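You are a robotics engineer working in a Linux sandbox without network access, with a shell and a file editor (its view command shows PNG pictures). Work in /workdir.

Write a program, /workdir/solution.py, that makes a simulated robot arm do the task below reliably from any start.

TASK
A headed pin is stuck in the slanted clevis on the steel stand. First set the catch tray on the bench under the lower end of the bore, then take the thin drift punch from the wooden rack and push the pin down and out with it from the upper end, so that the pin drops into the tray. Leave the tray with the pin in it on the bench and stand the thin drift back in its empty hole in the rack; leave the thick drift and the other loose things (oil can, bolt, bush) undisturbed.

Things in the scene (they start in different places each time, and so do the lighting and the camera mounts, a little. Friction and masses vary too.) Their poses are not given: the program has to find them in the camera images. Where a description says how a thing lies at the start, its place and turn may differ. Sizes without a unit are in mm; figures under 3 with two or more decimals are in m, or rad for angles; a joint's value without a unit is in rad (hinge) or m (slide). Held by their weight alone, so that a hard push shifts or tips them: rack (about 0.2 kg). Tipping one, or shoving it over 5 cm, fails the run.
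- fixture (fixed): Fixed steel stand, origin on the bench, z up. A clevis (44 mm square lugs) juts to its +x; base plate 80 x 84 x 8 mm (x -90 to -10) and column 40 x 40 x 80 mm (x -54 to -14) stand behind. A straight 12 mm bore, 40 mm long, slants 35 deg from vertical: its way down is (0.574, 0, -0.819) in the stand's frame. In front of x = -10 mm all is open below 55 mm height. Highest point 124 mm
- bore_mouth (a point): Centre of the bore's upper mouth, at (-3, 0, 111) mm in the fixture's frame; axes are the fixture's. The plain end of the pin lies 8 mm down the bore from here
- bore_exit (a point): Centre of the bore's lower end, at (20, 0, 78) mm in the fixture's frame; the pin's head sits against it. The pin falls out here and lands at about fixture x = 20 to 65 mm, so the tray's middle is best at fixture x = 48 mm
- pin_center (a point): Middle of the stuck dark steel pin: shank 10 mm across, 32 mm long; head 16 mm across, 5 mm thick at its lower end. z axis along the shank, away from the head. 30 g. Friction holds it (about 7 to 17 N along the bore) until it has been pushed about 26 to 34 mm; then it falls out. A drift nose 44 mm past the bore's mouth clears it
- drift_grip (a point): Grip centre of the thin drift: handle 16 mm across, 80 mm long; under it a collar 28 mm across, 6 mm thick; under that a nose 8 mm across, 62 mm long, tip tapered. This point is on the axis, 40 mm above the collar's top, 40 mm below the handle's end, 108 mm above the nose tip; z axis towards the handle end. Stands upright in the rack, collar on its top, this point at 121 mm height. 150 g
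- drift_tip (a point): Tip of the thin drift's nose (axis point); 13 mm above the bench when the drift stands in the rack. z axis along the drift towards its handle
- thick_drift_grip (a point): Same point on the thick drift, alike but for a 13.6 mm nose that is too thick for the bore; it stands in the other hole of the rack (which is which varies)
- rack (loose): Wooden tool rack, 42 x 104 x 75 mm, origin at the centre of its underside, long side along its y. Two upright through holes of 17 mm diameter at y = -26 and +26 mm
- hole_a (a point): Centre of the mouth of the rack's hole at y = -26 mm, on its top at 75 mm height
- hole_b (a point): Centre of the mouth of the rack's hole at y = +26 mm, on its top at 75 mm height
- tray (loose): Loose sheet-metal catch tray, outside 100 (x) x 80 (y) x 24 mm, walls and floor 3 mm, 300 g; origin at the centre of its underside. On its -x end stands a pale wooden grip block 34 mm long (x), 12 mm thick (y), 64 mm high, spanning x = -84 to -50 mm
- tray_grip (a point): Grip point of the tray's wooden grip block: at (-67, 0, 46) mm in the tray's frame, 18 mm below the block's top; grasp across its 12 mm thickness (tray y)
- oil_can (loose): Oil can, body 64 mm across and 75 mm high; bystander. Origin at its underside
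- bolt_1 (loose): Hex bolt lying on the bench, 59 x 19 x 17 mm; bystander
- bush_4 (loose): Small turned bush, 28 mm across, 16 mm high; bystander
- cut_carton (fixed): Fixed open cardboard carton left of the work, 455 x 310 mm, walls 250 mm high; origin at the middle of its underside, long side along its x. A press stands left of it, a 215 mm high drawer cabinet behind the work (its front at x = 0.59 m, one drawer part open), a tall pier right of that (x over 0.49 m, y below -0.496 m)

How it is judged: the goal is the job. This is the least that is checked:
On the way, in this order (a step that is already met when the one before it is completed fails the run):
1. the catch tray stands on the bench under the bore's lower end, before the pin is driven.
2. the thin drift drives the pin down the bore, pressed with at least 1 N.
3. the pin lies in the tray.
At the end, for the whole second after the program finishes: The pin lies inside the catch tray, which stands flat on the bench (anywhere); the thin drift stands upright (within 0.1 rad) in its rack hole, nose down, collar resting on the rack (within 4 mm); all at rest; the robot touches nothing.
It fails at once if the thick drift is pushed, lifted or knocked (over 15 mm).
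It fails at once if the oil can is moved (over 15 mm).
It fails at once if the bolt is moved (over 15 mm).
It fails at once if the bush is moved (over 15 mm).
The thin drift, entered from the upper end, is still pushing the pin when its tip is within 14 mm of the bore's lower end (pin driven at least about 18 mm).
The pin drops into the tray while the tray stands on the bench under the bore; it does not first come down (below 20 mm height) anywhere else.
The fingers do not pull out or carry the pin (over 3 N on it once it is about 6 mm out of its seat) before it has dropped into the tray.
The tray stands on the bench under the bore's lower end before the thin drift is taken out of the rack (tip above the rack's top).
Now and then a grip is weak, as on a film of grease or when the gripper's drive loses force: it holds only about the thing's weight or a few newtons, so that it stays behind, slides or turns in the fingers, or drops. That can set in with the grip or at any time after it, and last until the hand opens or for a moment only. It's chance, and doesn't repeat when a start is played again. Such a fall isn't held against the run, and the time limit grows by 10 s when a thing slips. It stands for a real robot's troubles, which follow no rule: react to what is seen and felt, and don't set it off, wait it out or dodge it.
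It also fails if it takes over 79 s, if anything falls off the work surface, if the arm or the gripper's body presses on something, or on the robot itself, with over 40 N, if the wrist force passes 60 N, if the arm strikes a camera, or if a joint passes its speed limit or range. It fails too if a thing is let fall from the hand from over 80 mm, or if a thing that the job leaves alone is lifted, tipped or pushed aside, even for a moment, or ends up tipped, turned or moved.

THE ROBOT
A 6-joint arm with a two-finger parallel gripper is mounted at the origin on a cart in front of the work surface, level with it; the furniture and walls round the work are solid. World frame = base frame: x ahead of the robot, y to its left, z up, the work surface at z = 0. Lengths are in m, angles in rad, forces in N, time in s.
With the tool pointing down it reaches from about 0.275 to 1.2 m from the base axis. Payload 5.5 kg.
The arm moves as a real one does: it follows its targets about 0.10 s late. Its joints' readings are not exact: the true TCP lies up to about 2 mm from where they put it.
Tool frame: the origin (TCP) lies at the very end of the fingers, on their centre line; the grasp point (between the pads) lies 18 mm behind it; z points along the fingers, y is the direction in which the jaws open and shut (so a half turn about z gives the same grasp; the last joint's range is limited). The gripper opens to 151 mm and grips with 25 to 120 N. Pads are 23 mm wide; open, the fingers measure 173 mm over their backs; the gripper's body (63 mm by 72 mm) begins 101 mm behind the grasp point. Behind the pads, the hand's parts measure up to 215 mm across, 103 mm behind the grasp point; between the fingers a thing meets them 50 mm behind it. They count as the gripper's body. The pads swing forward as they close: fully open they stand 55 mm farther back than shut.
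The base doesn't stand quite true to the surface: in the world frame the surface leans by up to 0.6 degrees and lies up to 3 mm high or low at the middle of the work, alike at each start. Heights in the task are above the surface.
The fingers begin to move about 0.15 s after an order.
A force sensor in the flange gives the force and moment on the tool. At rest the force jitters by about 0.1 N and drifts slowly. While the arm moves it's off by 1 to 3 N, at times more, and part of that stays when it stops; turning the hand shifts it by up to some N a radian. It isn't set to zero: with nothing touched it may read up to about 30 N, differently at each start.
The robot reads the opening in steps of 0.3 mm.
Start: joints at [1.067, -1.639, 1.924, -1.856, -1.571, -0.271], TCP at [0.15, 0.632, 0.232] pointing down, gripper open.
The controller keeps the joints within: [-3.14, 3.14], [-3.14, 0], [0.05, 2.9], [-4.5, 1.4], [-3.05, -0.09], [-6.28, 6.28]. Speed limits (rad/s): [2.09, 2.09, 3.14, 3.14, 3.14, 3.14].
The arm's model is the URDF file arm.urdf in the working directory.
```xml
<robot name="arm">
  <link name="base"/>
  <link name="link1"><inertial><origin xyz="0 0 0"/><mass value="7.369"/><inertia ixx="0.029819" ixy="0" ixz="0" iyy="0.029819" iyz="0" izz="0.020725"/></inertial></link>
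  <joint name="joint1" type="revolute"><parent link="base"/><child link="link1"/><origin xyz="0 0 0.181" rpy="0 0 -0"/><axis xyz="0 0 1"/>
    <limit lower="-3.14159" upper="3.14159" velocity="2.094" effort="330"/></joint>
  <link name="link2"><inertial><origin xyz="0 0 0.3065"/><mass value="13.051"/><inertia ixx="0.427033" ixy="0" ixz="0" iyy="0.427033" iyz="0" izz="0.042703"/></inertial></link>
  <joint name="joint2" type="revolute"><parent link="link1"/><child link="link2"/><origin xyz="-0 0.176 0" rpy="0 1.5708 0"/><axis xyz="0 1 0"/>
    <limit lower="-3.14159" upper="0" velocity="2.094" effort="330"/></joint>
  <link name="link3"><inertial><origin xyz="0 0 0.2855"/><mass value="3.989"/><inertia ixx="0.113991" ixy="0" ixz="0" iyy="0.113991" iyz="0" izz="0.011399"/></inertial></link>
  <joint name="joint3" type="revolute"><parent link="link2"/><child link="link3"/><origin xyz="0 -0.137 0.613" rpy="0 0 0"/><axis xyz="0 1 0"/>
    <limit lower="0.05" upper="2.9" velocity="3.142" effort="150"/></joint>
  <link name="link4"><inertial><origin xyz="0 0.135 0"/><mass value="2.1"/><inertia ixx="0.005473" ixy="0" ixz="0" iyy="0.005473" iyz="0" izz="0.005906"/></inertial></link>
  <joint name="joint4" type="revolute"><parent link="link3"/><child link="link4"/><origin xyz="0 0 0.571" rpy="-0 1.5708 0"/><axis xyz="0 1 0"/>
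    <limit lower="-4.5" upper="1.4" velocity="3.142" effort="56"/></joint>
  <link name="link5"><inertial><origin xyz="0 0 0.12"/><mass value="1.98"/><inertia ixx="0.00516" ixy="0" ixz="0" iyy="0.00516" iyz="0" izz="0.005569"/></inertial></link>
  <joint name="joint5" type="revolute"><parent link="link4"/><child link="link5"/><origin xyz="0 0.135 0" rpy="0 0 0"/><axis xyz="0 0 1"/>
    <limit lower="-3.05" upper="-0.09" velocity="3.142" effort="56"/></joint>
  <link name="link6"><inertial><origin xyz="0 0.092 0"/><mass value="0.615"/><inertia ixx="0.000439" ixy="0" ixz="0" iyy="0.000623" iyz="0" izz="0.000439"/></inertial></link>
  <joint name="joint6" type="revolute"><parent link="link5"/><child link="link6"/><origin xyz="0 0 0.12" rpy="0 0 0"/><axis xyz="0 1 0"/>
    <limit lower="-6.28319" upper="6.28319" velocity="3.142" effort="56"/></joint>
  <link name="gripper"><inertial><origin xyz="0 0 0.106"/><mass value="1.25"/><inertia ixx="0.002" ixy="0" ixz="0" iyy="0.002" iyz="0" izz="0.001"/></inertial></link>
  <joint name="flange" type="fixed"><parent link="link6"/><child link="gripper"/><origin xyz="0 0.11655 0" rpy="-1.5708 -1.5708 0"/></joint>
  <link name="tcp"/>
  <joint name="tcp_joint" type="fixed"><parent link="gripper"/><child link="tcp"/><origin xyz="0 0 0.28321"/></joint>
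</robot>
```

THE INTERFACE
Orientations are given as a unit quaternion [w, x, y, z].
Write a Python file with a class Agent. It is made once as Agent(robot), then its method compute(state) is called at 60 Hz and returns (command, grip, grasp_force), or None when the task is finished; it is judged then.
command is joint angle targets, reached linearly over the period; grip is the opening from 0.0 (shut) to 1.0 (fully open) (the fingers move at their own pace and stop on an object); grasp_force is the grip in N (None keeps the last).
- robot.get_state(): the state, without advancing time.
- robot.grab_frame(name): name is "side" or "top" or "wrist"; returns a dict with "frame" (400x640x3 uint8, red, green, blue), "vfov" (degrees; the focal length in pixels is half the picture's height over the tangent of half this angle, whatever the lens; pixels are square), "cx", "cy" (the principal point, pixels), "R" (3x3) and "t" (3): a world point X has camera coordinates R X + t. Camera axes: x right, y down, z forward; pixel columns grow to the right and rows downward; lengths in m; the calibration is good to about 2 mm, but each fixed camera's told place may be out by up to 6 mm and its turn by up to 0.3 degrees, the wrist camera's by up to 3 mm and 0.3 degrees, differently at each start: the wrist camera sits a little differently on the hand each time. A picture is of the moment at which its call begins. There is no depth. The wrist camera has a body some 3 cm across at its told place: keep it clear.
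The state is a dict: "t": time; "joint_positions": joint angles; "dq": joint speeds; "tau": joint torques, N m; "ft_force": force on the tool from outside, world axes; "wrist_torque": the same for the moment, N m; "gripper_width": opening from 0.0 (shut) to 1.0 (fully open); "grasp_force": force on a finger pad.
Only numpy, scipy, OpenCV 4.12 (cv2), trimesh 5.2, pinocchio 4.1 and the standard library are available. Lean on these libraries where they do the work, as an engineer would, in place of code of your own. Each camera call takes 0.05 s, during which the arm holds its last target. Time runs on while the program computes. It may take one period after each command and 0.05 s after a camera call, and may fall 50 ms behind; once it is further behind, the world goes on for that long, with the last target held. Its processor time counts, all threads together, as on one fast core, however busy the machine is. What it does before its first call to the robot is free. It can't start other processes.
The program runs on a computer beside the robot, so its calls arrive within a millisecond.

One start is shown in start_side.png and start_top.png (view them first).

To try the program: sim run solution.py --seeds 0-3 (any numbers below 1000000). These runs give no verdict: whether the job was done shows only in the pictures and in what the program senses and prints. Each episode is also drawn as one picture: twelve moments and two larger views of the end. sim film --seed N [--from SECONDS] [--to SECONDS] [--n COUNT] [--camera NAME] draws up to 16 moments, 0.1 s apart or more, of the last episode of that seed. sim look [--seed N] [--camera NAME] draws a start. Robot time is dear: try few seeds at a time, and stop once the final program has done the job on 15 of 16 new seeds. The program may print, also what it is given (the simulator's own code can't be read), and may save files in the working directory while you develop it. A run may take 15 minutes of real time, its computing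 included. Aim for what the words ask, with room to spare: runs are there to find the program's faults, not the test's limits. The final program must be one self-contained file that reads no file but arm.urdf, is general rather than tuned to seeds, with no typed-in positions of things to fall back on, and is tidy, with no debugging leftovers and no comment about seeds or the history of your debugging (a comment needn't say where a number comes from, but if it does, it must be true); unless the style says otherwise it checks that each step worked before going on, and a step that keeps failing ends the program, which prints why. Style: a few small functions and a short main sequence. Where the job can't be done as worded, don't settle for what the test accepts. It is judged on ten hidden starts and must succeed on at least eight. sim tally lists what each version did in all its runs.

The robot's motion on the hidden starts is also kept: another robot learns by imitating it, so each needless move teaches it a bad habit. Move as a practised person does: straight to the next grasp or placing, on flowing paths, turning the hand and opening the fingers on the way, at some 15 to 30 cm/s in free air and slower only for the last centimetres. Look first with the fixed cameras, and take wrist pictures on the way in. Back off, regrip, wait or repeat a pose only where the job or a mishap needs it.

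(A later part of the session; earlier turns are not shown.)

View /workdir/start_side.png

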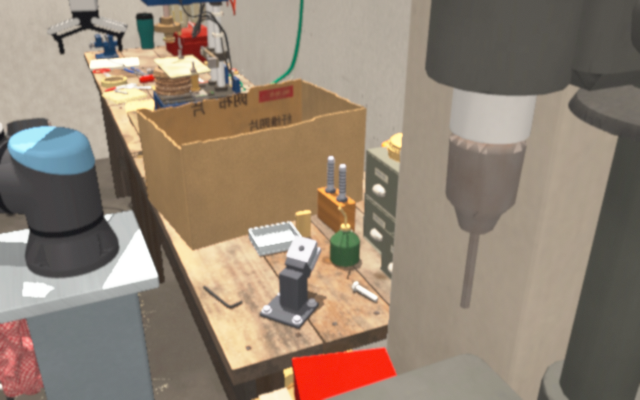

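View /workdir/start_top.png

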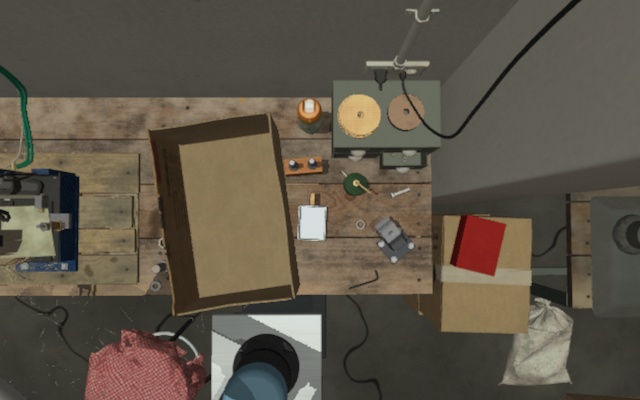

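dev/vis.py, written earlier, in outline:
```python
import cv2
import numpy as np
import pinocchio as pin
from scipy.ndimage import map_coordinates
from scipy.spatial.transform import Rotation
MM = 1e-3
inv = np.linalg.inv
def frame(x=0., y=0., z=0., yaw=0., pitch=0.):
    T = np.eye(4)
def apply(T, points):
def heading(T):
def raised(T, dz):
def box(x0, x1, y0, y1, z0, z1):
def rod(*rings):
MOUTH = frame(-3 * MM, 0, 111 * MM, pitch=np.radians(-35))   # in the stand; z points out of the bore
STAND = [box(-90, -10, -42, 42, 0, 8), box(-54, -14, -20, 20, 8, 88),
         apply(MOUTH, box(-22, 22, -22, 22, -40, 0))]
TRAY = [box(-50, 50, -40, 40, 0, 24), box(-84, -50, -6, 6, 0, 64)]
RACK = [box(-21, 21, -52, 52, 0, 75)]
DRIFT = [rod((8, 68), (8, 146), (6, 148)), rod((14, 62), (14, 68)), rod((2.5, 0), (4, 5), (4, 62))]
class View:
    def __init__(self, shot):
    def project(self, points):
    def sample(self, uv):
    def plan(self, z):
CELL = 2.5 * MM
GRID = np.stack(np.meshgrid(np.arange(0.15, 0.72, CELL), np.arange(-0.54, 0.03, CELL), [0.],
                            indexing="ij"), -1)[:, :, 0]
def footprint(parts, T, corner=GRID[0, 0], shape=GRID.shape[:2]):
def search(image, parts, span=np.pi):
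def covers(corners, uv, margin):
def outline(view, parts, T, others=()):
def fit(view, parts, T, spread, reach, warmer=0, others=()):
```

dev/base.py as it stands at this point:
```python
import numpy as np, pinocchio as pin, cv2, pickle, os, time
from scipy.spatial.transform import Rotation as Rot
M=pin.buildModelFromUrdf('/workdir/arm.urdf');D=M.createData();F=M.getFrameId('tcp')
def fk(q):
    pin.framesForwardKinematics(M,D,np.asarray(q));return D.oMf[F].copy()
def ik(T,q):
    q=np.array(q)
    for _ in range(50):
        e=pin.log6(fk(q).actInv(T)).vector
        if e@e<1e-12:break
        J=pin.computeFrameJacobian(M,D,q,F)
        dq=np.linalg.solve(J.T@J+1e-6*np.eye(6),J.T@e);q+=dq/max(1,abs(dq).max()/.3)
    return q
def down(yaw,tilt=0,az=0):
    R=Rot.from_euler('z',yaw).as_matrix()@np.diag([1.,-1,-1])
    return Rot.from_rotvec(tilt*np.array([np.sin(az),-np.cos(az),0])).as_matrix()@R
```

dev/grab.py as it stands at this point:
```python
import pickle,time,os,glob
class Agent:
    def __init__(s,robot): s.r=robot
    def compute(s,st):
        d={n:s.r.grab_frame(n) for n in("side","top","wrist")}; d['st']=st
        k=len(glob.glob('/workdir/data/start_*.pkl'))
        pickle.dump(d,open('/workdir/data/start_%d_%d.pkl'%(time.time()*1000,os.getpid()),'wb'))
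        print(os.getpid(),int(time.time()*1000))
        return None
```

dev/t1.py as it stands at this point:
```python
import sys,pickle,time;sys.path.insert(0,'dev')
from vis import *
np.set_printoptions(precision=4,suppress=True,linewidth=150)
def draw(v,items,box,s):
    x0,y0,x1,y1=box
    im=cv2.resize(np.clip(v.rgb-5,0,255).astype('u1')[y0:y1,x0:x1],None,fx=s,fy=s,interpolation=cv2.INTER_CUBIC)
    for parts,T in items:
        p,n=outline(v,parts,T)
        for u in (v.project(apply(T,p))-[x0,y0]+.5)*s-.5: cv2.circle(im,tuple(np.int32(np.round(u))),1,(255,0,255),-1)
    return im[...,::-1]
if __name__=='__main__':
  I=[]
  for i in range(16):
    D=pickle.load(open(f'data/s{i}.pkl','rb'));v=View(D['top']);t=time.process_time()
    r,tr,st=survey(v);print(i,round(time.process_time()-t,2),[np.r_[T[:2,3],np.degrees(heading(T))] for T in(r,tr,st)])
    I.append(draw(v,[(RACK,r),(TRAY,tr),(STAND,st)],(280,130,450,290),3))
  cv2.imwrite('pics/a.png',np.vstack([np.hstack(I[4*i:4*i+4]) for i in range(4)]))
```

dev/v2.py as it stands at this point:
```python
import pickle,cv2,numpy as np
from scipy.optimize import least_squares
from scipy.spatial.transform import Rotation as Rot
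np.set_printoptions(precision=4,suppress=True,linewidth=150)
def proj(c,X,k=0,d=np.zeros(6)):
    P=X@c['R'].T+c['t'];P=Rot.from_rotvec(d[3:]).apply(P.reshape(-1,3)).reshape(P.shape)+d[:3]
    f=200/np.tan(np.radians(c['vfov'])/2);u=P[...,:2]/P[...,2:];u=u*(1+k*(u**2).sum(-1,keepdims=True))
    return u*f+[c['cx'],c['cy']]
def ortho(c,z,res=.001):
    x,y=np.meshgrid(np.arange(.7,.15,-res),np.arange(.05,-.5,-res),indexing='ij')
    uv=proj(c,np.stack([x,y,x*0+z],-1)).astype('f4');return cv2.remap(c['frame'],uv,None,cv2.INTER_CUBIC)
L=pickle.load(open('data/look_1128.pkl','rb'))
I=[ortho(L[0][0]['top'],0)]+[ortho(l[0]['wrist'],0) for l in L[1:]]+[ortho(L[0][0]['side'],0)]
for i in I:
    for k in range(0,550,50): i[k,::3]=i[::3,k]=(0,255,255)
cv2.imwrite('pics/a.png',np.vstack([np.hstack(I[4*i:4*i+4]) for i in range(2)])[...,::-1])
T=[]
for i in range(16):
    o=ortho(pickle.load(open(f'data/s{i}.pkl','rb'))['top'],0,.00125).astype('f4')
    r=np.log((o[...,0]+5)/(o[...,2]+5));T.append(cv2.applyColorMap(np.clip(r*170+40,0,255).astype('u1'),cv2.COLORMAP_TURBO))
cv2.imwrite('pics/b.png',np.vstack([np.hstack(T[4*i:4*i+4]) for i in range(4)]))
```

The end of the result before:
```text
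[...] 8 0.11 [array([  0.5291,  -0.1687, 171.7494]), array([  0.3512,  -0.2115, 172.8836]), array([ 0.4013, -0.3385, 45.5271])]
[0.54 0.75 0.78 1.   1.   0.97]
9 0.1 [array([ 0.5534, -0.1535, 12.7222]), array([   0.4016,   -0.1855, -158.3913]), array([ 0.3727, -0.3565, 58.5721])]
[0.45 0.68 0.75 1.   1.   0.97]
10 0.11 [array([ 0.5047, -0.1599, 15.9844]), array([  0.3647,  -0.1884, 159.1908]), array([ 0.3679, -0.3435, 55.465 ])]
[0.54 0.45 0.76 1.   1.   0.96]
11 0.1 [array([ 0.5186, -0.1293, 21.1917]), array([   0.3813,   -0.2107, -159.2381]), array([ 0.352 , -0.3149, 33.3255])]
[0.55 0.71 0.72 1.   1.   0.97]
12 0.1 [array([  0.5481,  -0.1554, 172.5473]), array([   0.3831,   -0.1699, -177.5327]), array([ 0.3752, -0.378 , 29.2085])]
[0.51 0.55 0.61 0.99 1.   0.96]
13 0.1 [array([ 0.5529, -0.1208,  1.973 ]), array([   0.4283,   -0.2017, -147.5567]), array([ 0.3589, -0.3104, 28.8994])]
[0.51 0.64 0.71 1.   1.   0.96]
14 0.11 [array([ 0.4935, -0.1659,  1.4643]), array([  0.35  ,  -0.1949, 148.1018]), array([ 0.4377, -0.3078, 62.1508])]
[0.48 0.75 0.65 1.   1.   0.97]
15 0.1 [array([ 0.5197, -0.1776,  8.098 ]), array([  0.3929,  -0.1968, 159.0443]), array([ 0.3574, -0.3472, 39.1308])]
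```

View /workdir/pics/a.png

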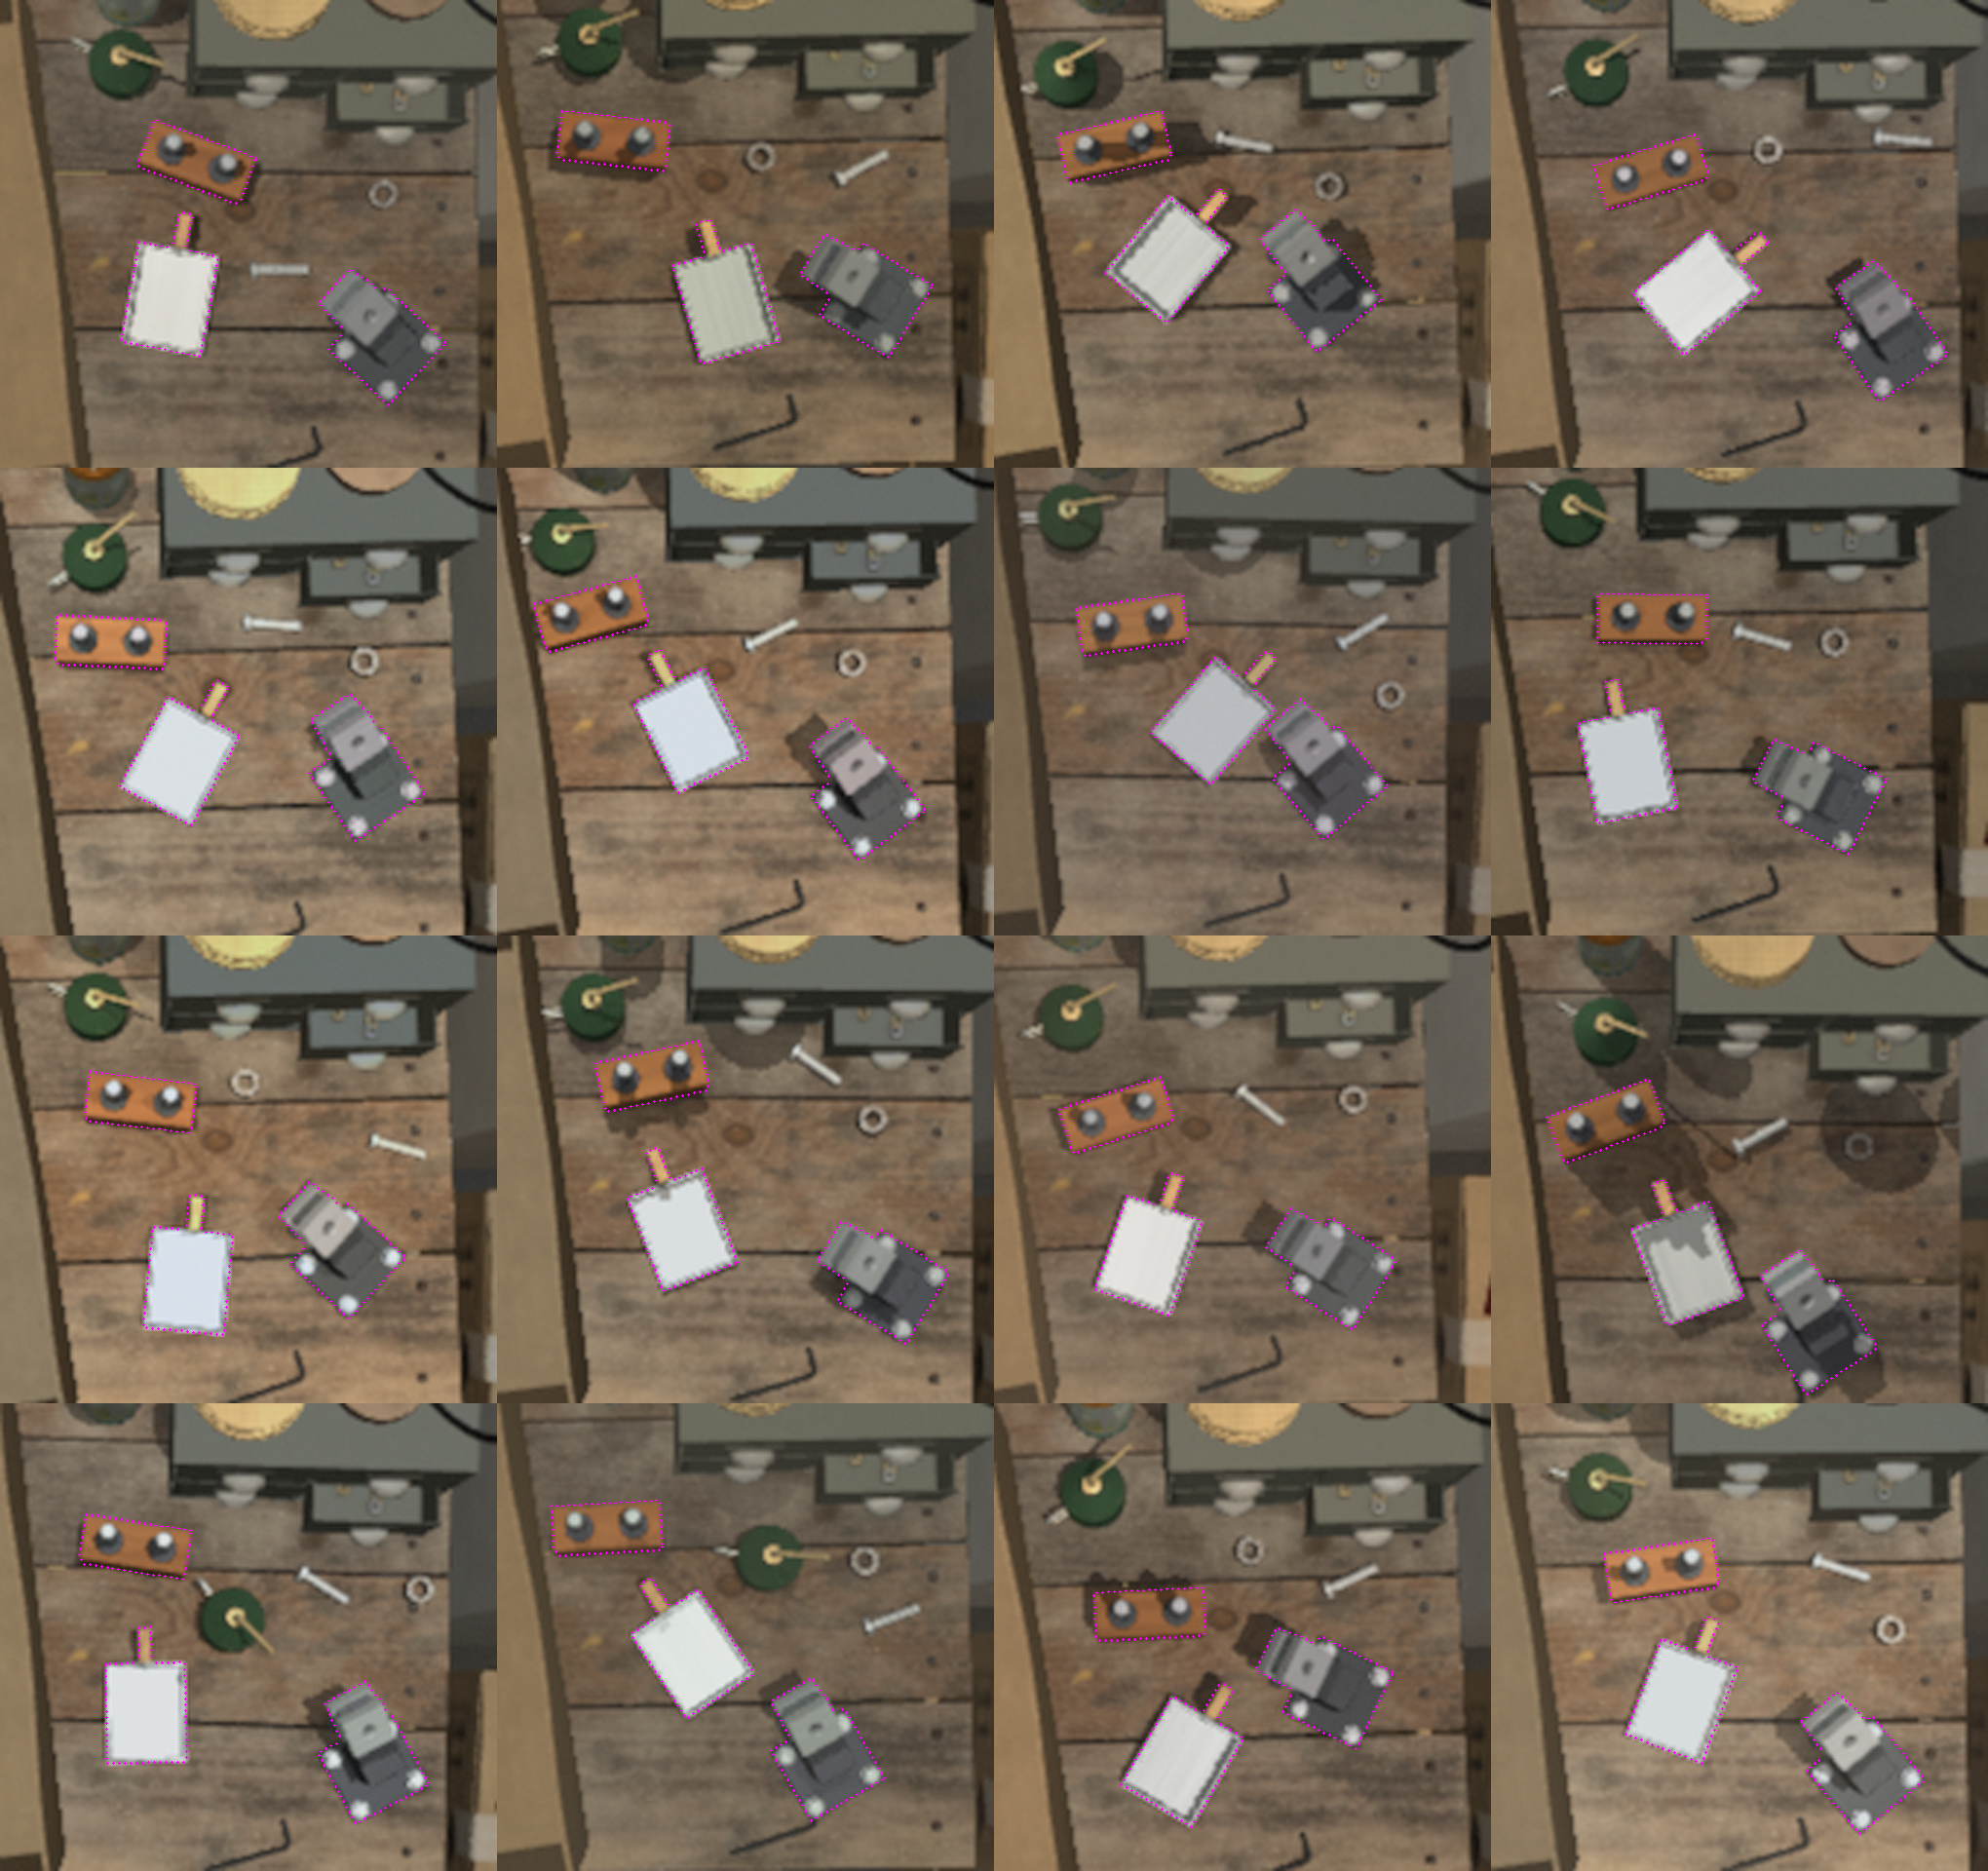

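```bash
cd /workdir; cat > dev/plan.py <<'E'
from vis import *
from scipy.ndimage import distance_transform_edt

def obstacle_maps(top, rack, tray, stand):
    """Distance on the GRID to anything in the tray's way, and to anything in the hand's way."""
    warmth, _, green = top.plan(10 * MM)
    wood, steel = np.median(warmth[60:160, 60:170]), np.median(warmth[footprint(TRAY[:1], tray) > 0])
    things = np.uint8(cv2.blur(warmth, (2, 2)) < 0.5 * (wood + steel))
    for parts, T in (TRAY, tray), (STAND, stand):
        for part in parts:
            things[covers(top.project(apply(T, part)), top.project(GRID).reshape(-1, 2), 1.5).reshape(things.shape)] = 0
    things = cv2.morphologyEx(things, cv2.MORPH_OPEN, np.ones((2, 2)))
    can, score = search(top.plan(60 * MM)[2], [rod((32, 0))], 0.1)
    low = things + footprint(RACK, rack) + footprint(STAND[:2], stand) + footprint([rod((34, 0))], can)
    tall = footprint(RACK, rack) + footprint(STAND[1:], stand) + footprint([rod((55, 0))], can)
    return [CELL * (distance_transform_edt(m == 0) - distance_transform_edt(m > 0)) for m in (low, tall)]


def lattice(x0, x1, y0, y1, step=10):
    xs, ys = (np.linspace(a, b, (b - a) // step + 2) for a, b in ((x0, x1), (y0, y1)))
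    return MM * (xs[:, None] + 1j * ys).ravel()


def clearances(maps, places):
    """Clearance of the tray and of the hand holding it, at places (..., 3) = x, y, yaw."""
    bodies = np.append(lattice(-50, 50, -40, 40), lattice(-84, -50, -6, 6)), lattice(-98, -36, -42, 42, 16)
    result = []
    for distance, body in zip(maps, bodies):
        p = (places[..., :1] + 1j * places[..., 1:2] + np.exp(1j * places[..., 2:]) * body - complex(*GRID[0, 0, :2])) / CELL
        i, j = (np.clip(np.int32(c + 0.5), 0, n - 1) for c, n in zip((p.real, p.imag), distance.shape))
        result.append(distance[i, j].min(-1))
    return np.stack(result, -1)


def catch_margin(x, y, yaw):
    """How far inside the walls the pin's landing strip lies, for a tray placed so in the stand's frame."""
    ends = [(end * MM - x - 1j * y) * np.exp(-1j * yaw) for end in (20, 65)]
    return np.min([np.minimum(47 * MM - abs(p.real), 37 * MM - abs(p.imag)) for p in ends], 0)


def plan_carry(maps, tray, stand):
    x, y, turn = (a.ravel() for a in np.meshgrid(np.arange(32, 61, 4) * MM, np.arange(-28, 29, 4) * MM, np.radians(np.arange(-135, 136, 15))))
    goals = np.c_[apply(stand, np.c_[x, y, 0 * x])[:, :2], heading(stand) + np.pi + turn]
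    start = np.array([*tray[:2, 3], heading(tray) % (2 * np.pi)])
    def crowding(gaps, wanted):
        return (np.maximum(wanted - gaps, 0) ** 2).sum(-1) / MM ** 2
    gaps = clearances(maps, goals)
    catch = catch_margin(x, y, turn)
    cost = crowding(gaps, 10 * MM) + crowding(catch[:, None], 18 * MM) / 3 + np.hypot(x - 48 * MM, y) / MM / 3 + 2 * abs(turn) + 2 * abs(goals[:, 2] - start[2])
    best = np.argsort(cost)[:15]
    bends = np.array([(a, b, c) for a in np.arange(-80, 81, 40) * MM for b in np.arange(-80, 81, 40) * MM for c in (-0.5, 0, 0.5)])
    vias = (start + goals[best, None]) / 2 + bends
    u = np.linspace(0, 1, 12)[1:-1, None, None, None]
    paths = (1 - u) ** 2 * start + 2 * u * (1 - u) * vias + u ** 2 * goals[best, None]
    wanted = np.minimum(clearances(maps, start), 10 * MM)
    pg = clearances(maps, paths).min(0)
    total = cost[best, None] + crowding(pg, wanted) + np.linalg.norm(bends * [50, 50, 3], axis=1)
    g, v = np.unravel_index(total.argmin(), total.shape)
    b = best[g]
    print(np.round([x[b]/MM,y[b]/MM,np.degrees(turn[b]),catch[b]/MM]),'goal',gaps[b]/MM,'path',pg[g,v]/MM,'start',wanted/MM,bends[v])
    return start, vias[g, v], goals[b]

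if __name__=='__main__':
  import pickle,time,sys
  np.set_printoptions(precision=1,suppress=True,linewidth=150)
  I=[]
  for i in range(16):
    D=pickle.load(open(f'data/s{i}.pkl','rb'));v=View(D['top'])
    r,tr,st=survey(v);t=time.process_time();m=obstacle_maps(v,r,tr,st);a,b,c=plan_carry(m,tr,st);print(i,time.process_time()-t)
    im=cv2.remap(D['top']['frame'],v.project(GRID).astype('f4'),None,1)
    im[m[1]<0,2]=200;im[m[0]<0,0]=255
    im=cv2.resize(im,None,fx=2.2,fy=2.2)
    px=lambda P:np.int32(((P-GRID[0,0])[:,1::-1]/CELL+.5)*2.2)
    for u in(.33,.66,1):
        p=(1-u)**2*a+2*u*(1-u)*b+u*u*c
        for part in TRAY+[box(-98,-36,-42,42,0,0)]*(u==1): cv2.polylines(im,[cv2.convexHull(px(apply(frame(p[0],p[1],0,p[2]),part)))],True,(0,255,0) if u==1 else (0,120,120))
    cv2.polylines(im,[px(apply(st,MM*np.array([[20,0,0],[65,0,0]])))],False,(255,255,0),2)
    I.append(im[::-1,::-1,::-1])
  cv2.imwrite('pics/a.png',np.vstack([np.hstack(I[4*i:4*i+4]) for i in range(4)]))
E
sed -i '/print(np.round(\[s1/d' dev/vis.py; python3 dev/plan.py
```

View /workdir/pics/a.png

```text
[48.  4.  0. 19.] goal [-2.5 12.7] path [-5.  12.7] start [10.  9.] [-0.1  0.   0. ]
0 0.7232372970000001
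[52.  0.  0. 15.] goal [10.6 48.5] path [10.6 36.9] start [10. 10.] [0. 0. 0.]
1 0.2973254360000004
[52. 16.  0. 15.] goal [10.3 10. ] path [7.9 7.5] start [10. 10.] [-0.1  0.1  0.5]
2 0.35367625800000013
[52.  0.  0. 15.] goal [11.2 48.5] path [11.2 30. ] start [10. 10.] [0. 0. 0.]
3 0.2555014280000001
[52. 20.  0. 15.] goal [10.3 40. ] path [10. 16.] start [10. 10.] [ 0.   0.  -0.5]
4 0.24103233899999976
[52.  4.  0. 15.] goal [10.6 48. ] path [10.3 23.6] start [10. 10.] [0. 0. 0.]
5 0.289144662
[ 44.   0. -90.  13.] goal [12.5 11.2] path [12.5  2.5] start [10.  -2.5] [0. 0. 0.]
6 0.23131443099999993
[52.  0.  0. 15.] goal [10.3 27.5] path [16.8 12.5] start [10. 10.] [0. 0. 0.]
7 0.3464543440000005
[48.  8.  0. 19.] goal [ 7.1 10.3] path [10.6  7.5] start [10. 10.] [-0.   0.1  0. ]
8 0.27147951999999975
[52.  0.  0. 15.] goal [10.3 48.1] path [19.  30.9] start [10. 10.] [0. 0. 0.]
9 0.23999874999999982
[52.  0.  0. 15.] goal [10.6 31.8] path [14.1 14.6] start [10. 10.] [0. 0. 0.]
10 0.2821221059999992
[52.  0.  0. 15.] goal [10.6 48.5] path [12.5 38.1] start [10. 10.] [0. 0. 0.]
11 0.23810622400000003
[44.  0. 90. 13.] goal [12.5  9. ] path [10.3 -5. ] start [ 10.  -10.3] [-0.   0.   0.5]
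12 0.23024826099999984
[44.  0. 90. 13.] goal [12.5 13.5] path [12.5  7.1] start [10.   7.5] [0. 0. 0.]
13 0.23888112099999947
[44.  0. 90. 13.] goal [12.5 12.5] path [ 9.  17.5] start [10. 10.] [-0.1  0.1  0.5]
14 0.2294791629999997
[52.  0.  0. 15.] goal [10.6 37.5] path [13.5 -2.5] start [10.  -2.5] [0. 0. 0.]
15 0.2497171189999996
```

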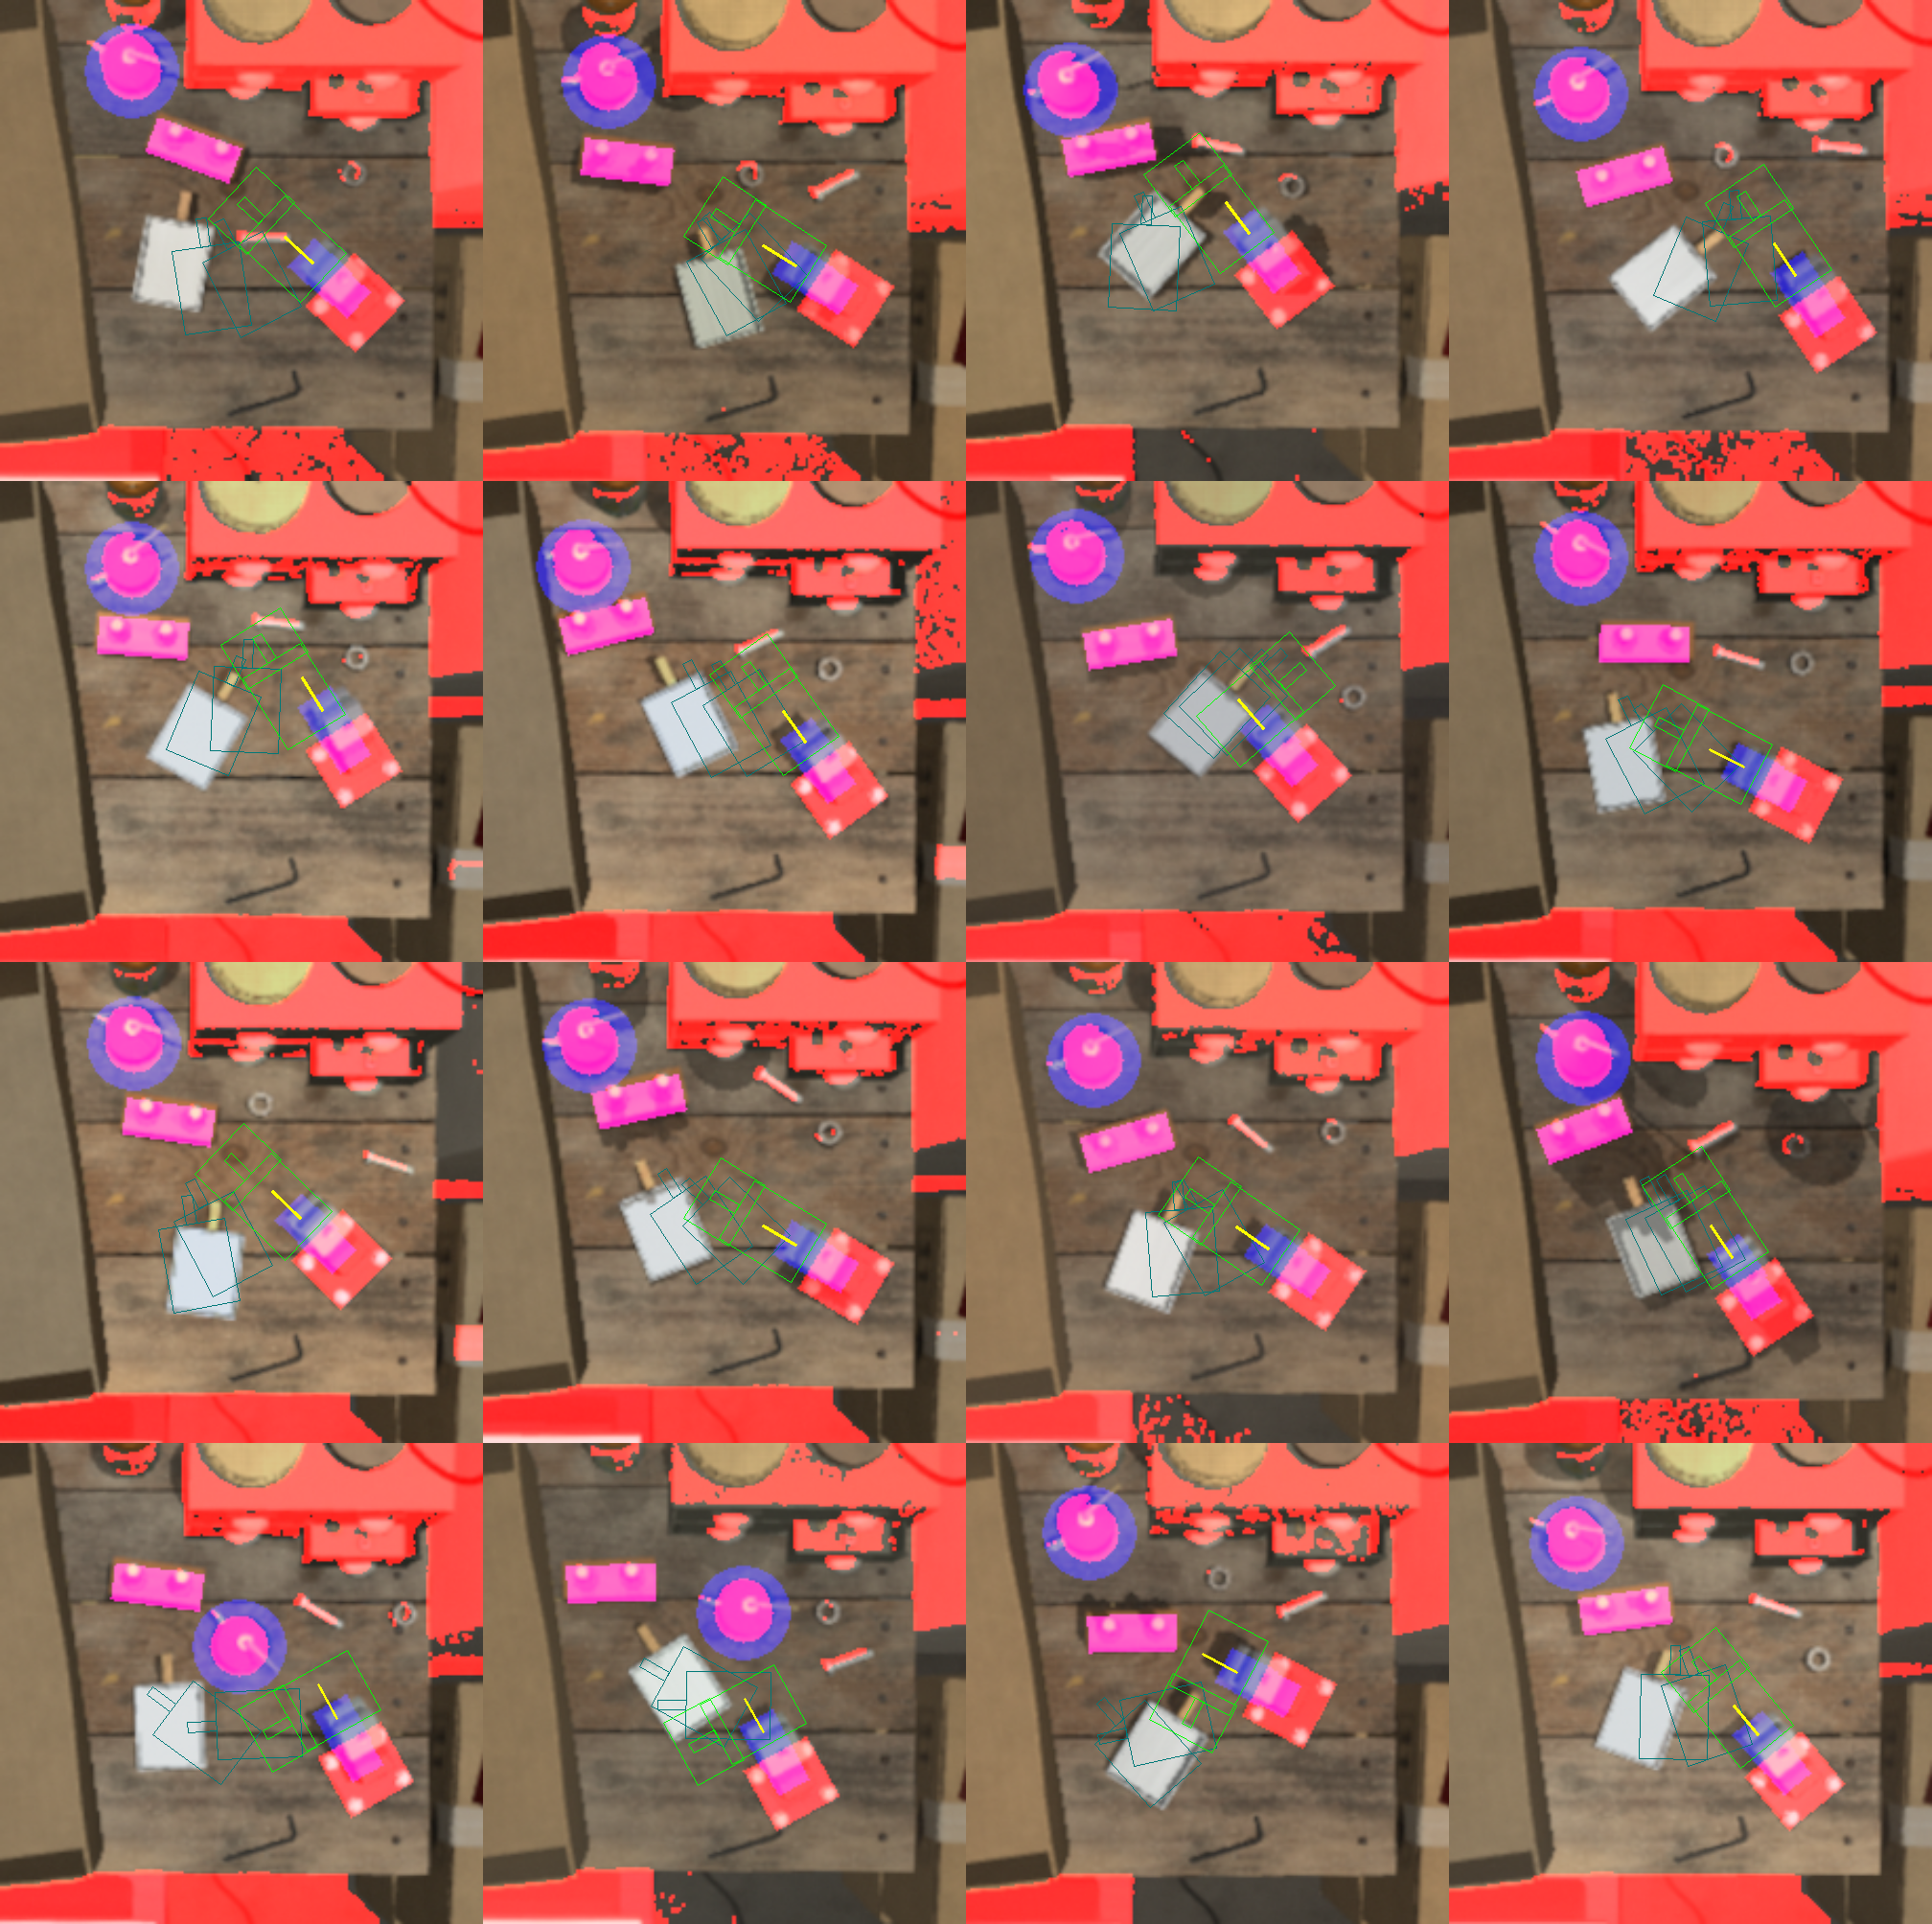

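```bash
cd /workdir; cat > dev/t2.py <<'E'
import sys,pickle;sys.path.insert(0,'dev')
from vis import *
from base import fk
np.set_printoptions(precision=4,suppress=True,linewidth=150)
L=pickle.load(open('data/look_1128.pkl','rb'))
def rect(v,T,X,s=4):
    z,y=np.meshgrid(np.arange(20,-140,-1/s),np.arange(-120,120,1/s),indexing='ij')
    im=cv2.remap(np.clip(v.rgb-5,0,255).astype('u1'),v.project(apply(T,np.stack([0*y+X,y,z],-1)*MM)).astype('f4'),None,2)
    im=(255*(im/255.)**.6).astype('u1')
    im[::10*s,::4]=(0,255,0);im[::4,::10*s]=(0,255,0);im[20*s]=im[:,120*s]=(255,0,0)
    return im[...,::-1]
I=[]
for k in(0,3,6):
    v=View(L[k][0]['wrist']);T=fk(L[k][1]['joint_positions']).homogeneous;print(L[k][1]['gripper_width']*151)
    I.append(np.hstack([rect(v,T,31),rect(v,T,11.5)]))
cv2.imwrite('pics/a.png',np.vstack(I))
def tri(*obs):
    A=[]
    for k,(u,w) in obs:
        v=View(L[k][0]['wrist']);K=np.array([[v.focal,0,v.centre[0]],[0,v.focal,v.centre[1]],[0,0,1]]);P=K@v.T[:3]
        A+=[u/1.5*P[2]-P[0],w/1.5*P[2]-P[1]]
    X=np.linalg.svd(A)[2][-1];return X[:3]/X[3]
print('spout tip',tri((2,(1127-960,180)),(3,(240,866-600)),(4,(1192-960,911-600))),'cap',tri((2,(1190-960,228)),(3,(313,290)),(4,(1262-960,287))))
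def ground(k,uv,z):
    v=View(L[k][0]['wrist']);W=inv(v.T);d=W[:3,:3]@np.r_[(np.array(uv)/1.5-v.centre)/v.focal,1];return W[:3,3]+d*(z-W[2,3])/d[2]
print('base',ground(3,(282,341),-.003),ground(3,(705,289),-.003),'rim',ground(3,(80,545),.247),ground(3,(955,455),.247),ground(4,(170,523),.247),ground(4,(812,492),.247))
E
python3 dev/t2.py; sed -i 's/^        k=len.*//' dev/grab.py; sim run dev/grab.py --seeds 16-39 | grep -c ran
```

View /workdir/pics/a.png

```text
151.07610079575596
45.271962864721495
15.005875331564987
spout tip [ 0.6292 -0.1591  0.1448] cap [ 0.6106 -0.1183  0.0796]
base [ 0.688 -0.03  -0.003] [ 0.2417 -0.0892 -0.003 ] rim [ 0.6855 -0.0347  0.247 ] [ 0.2415 -0.0943  0.247 ] [ 0.6888 -0.0313  0.247 ] [ 0.2346 -0.0944  0.247 ]
24
```

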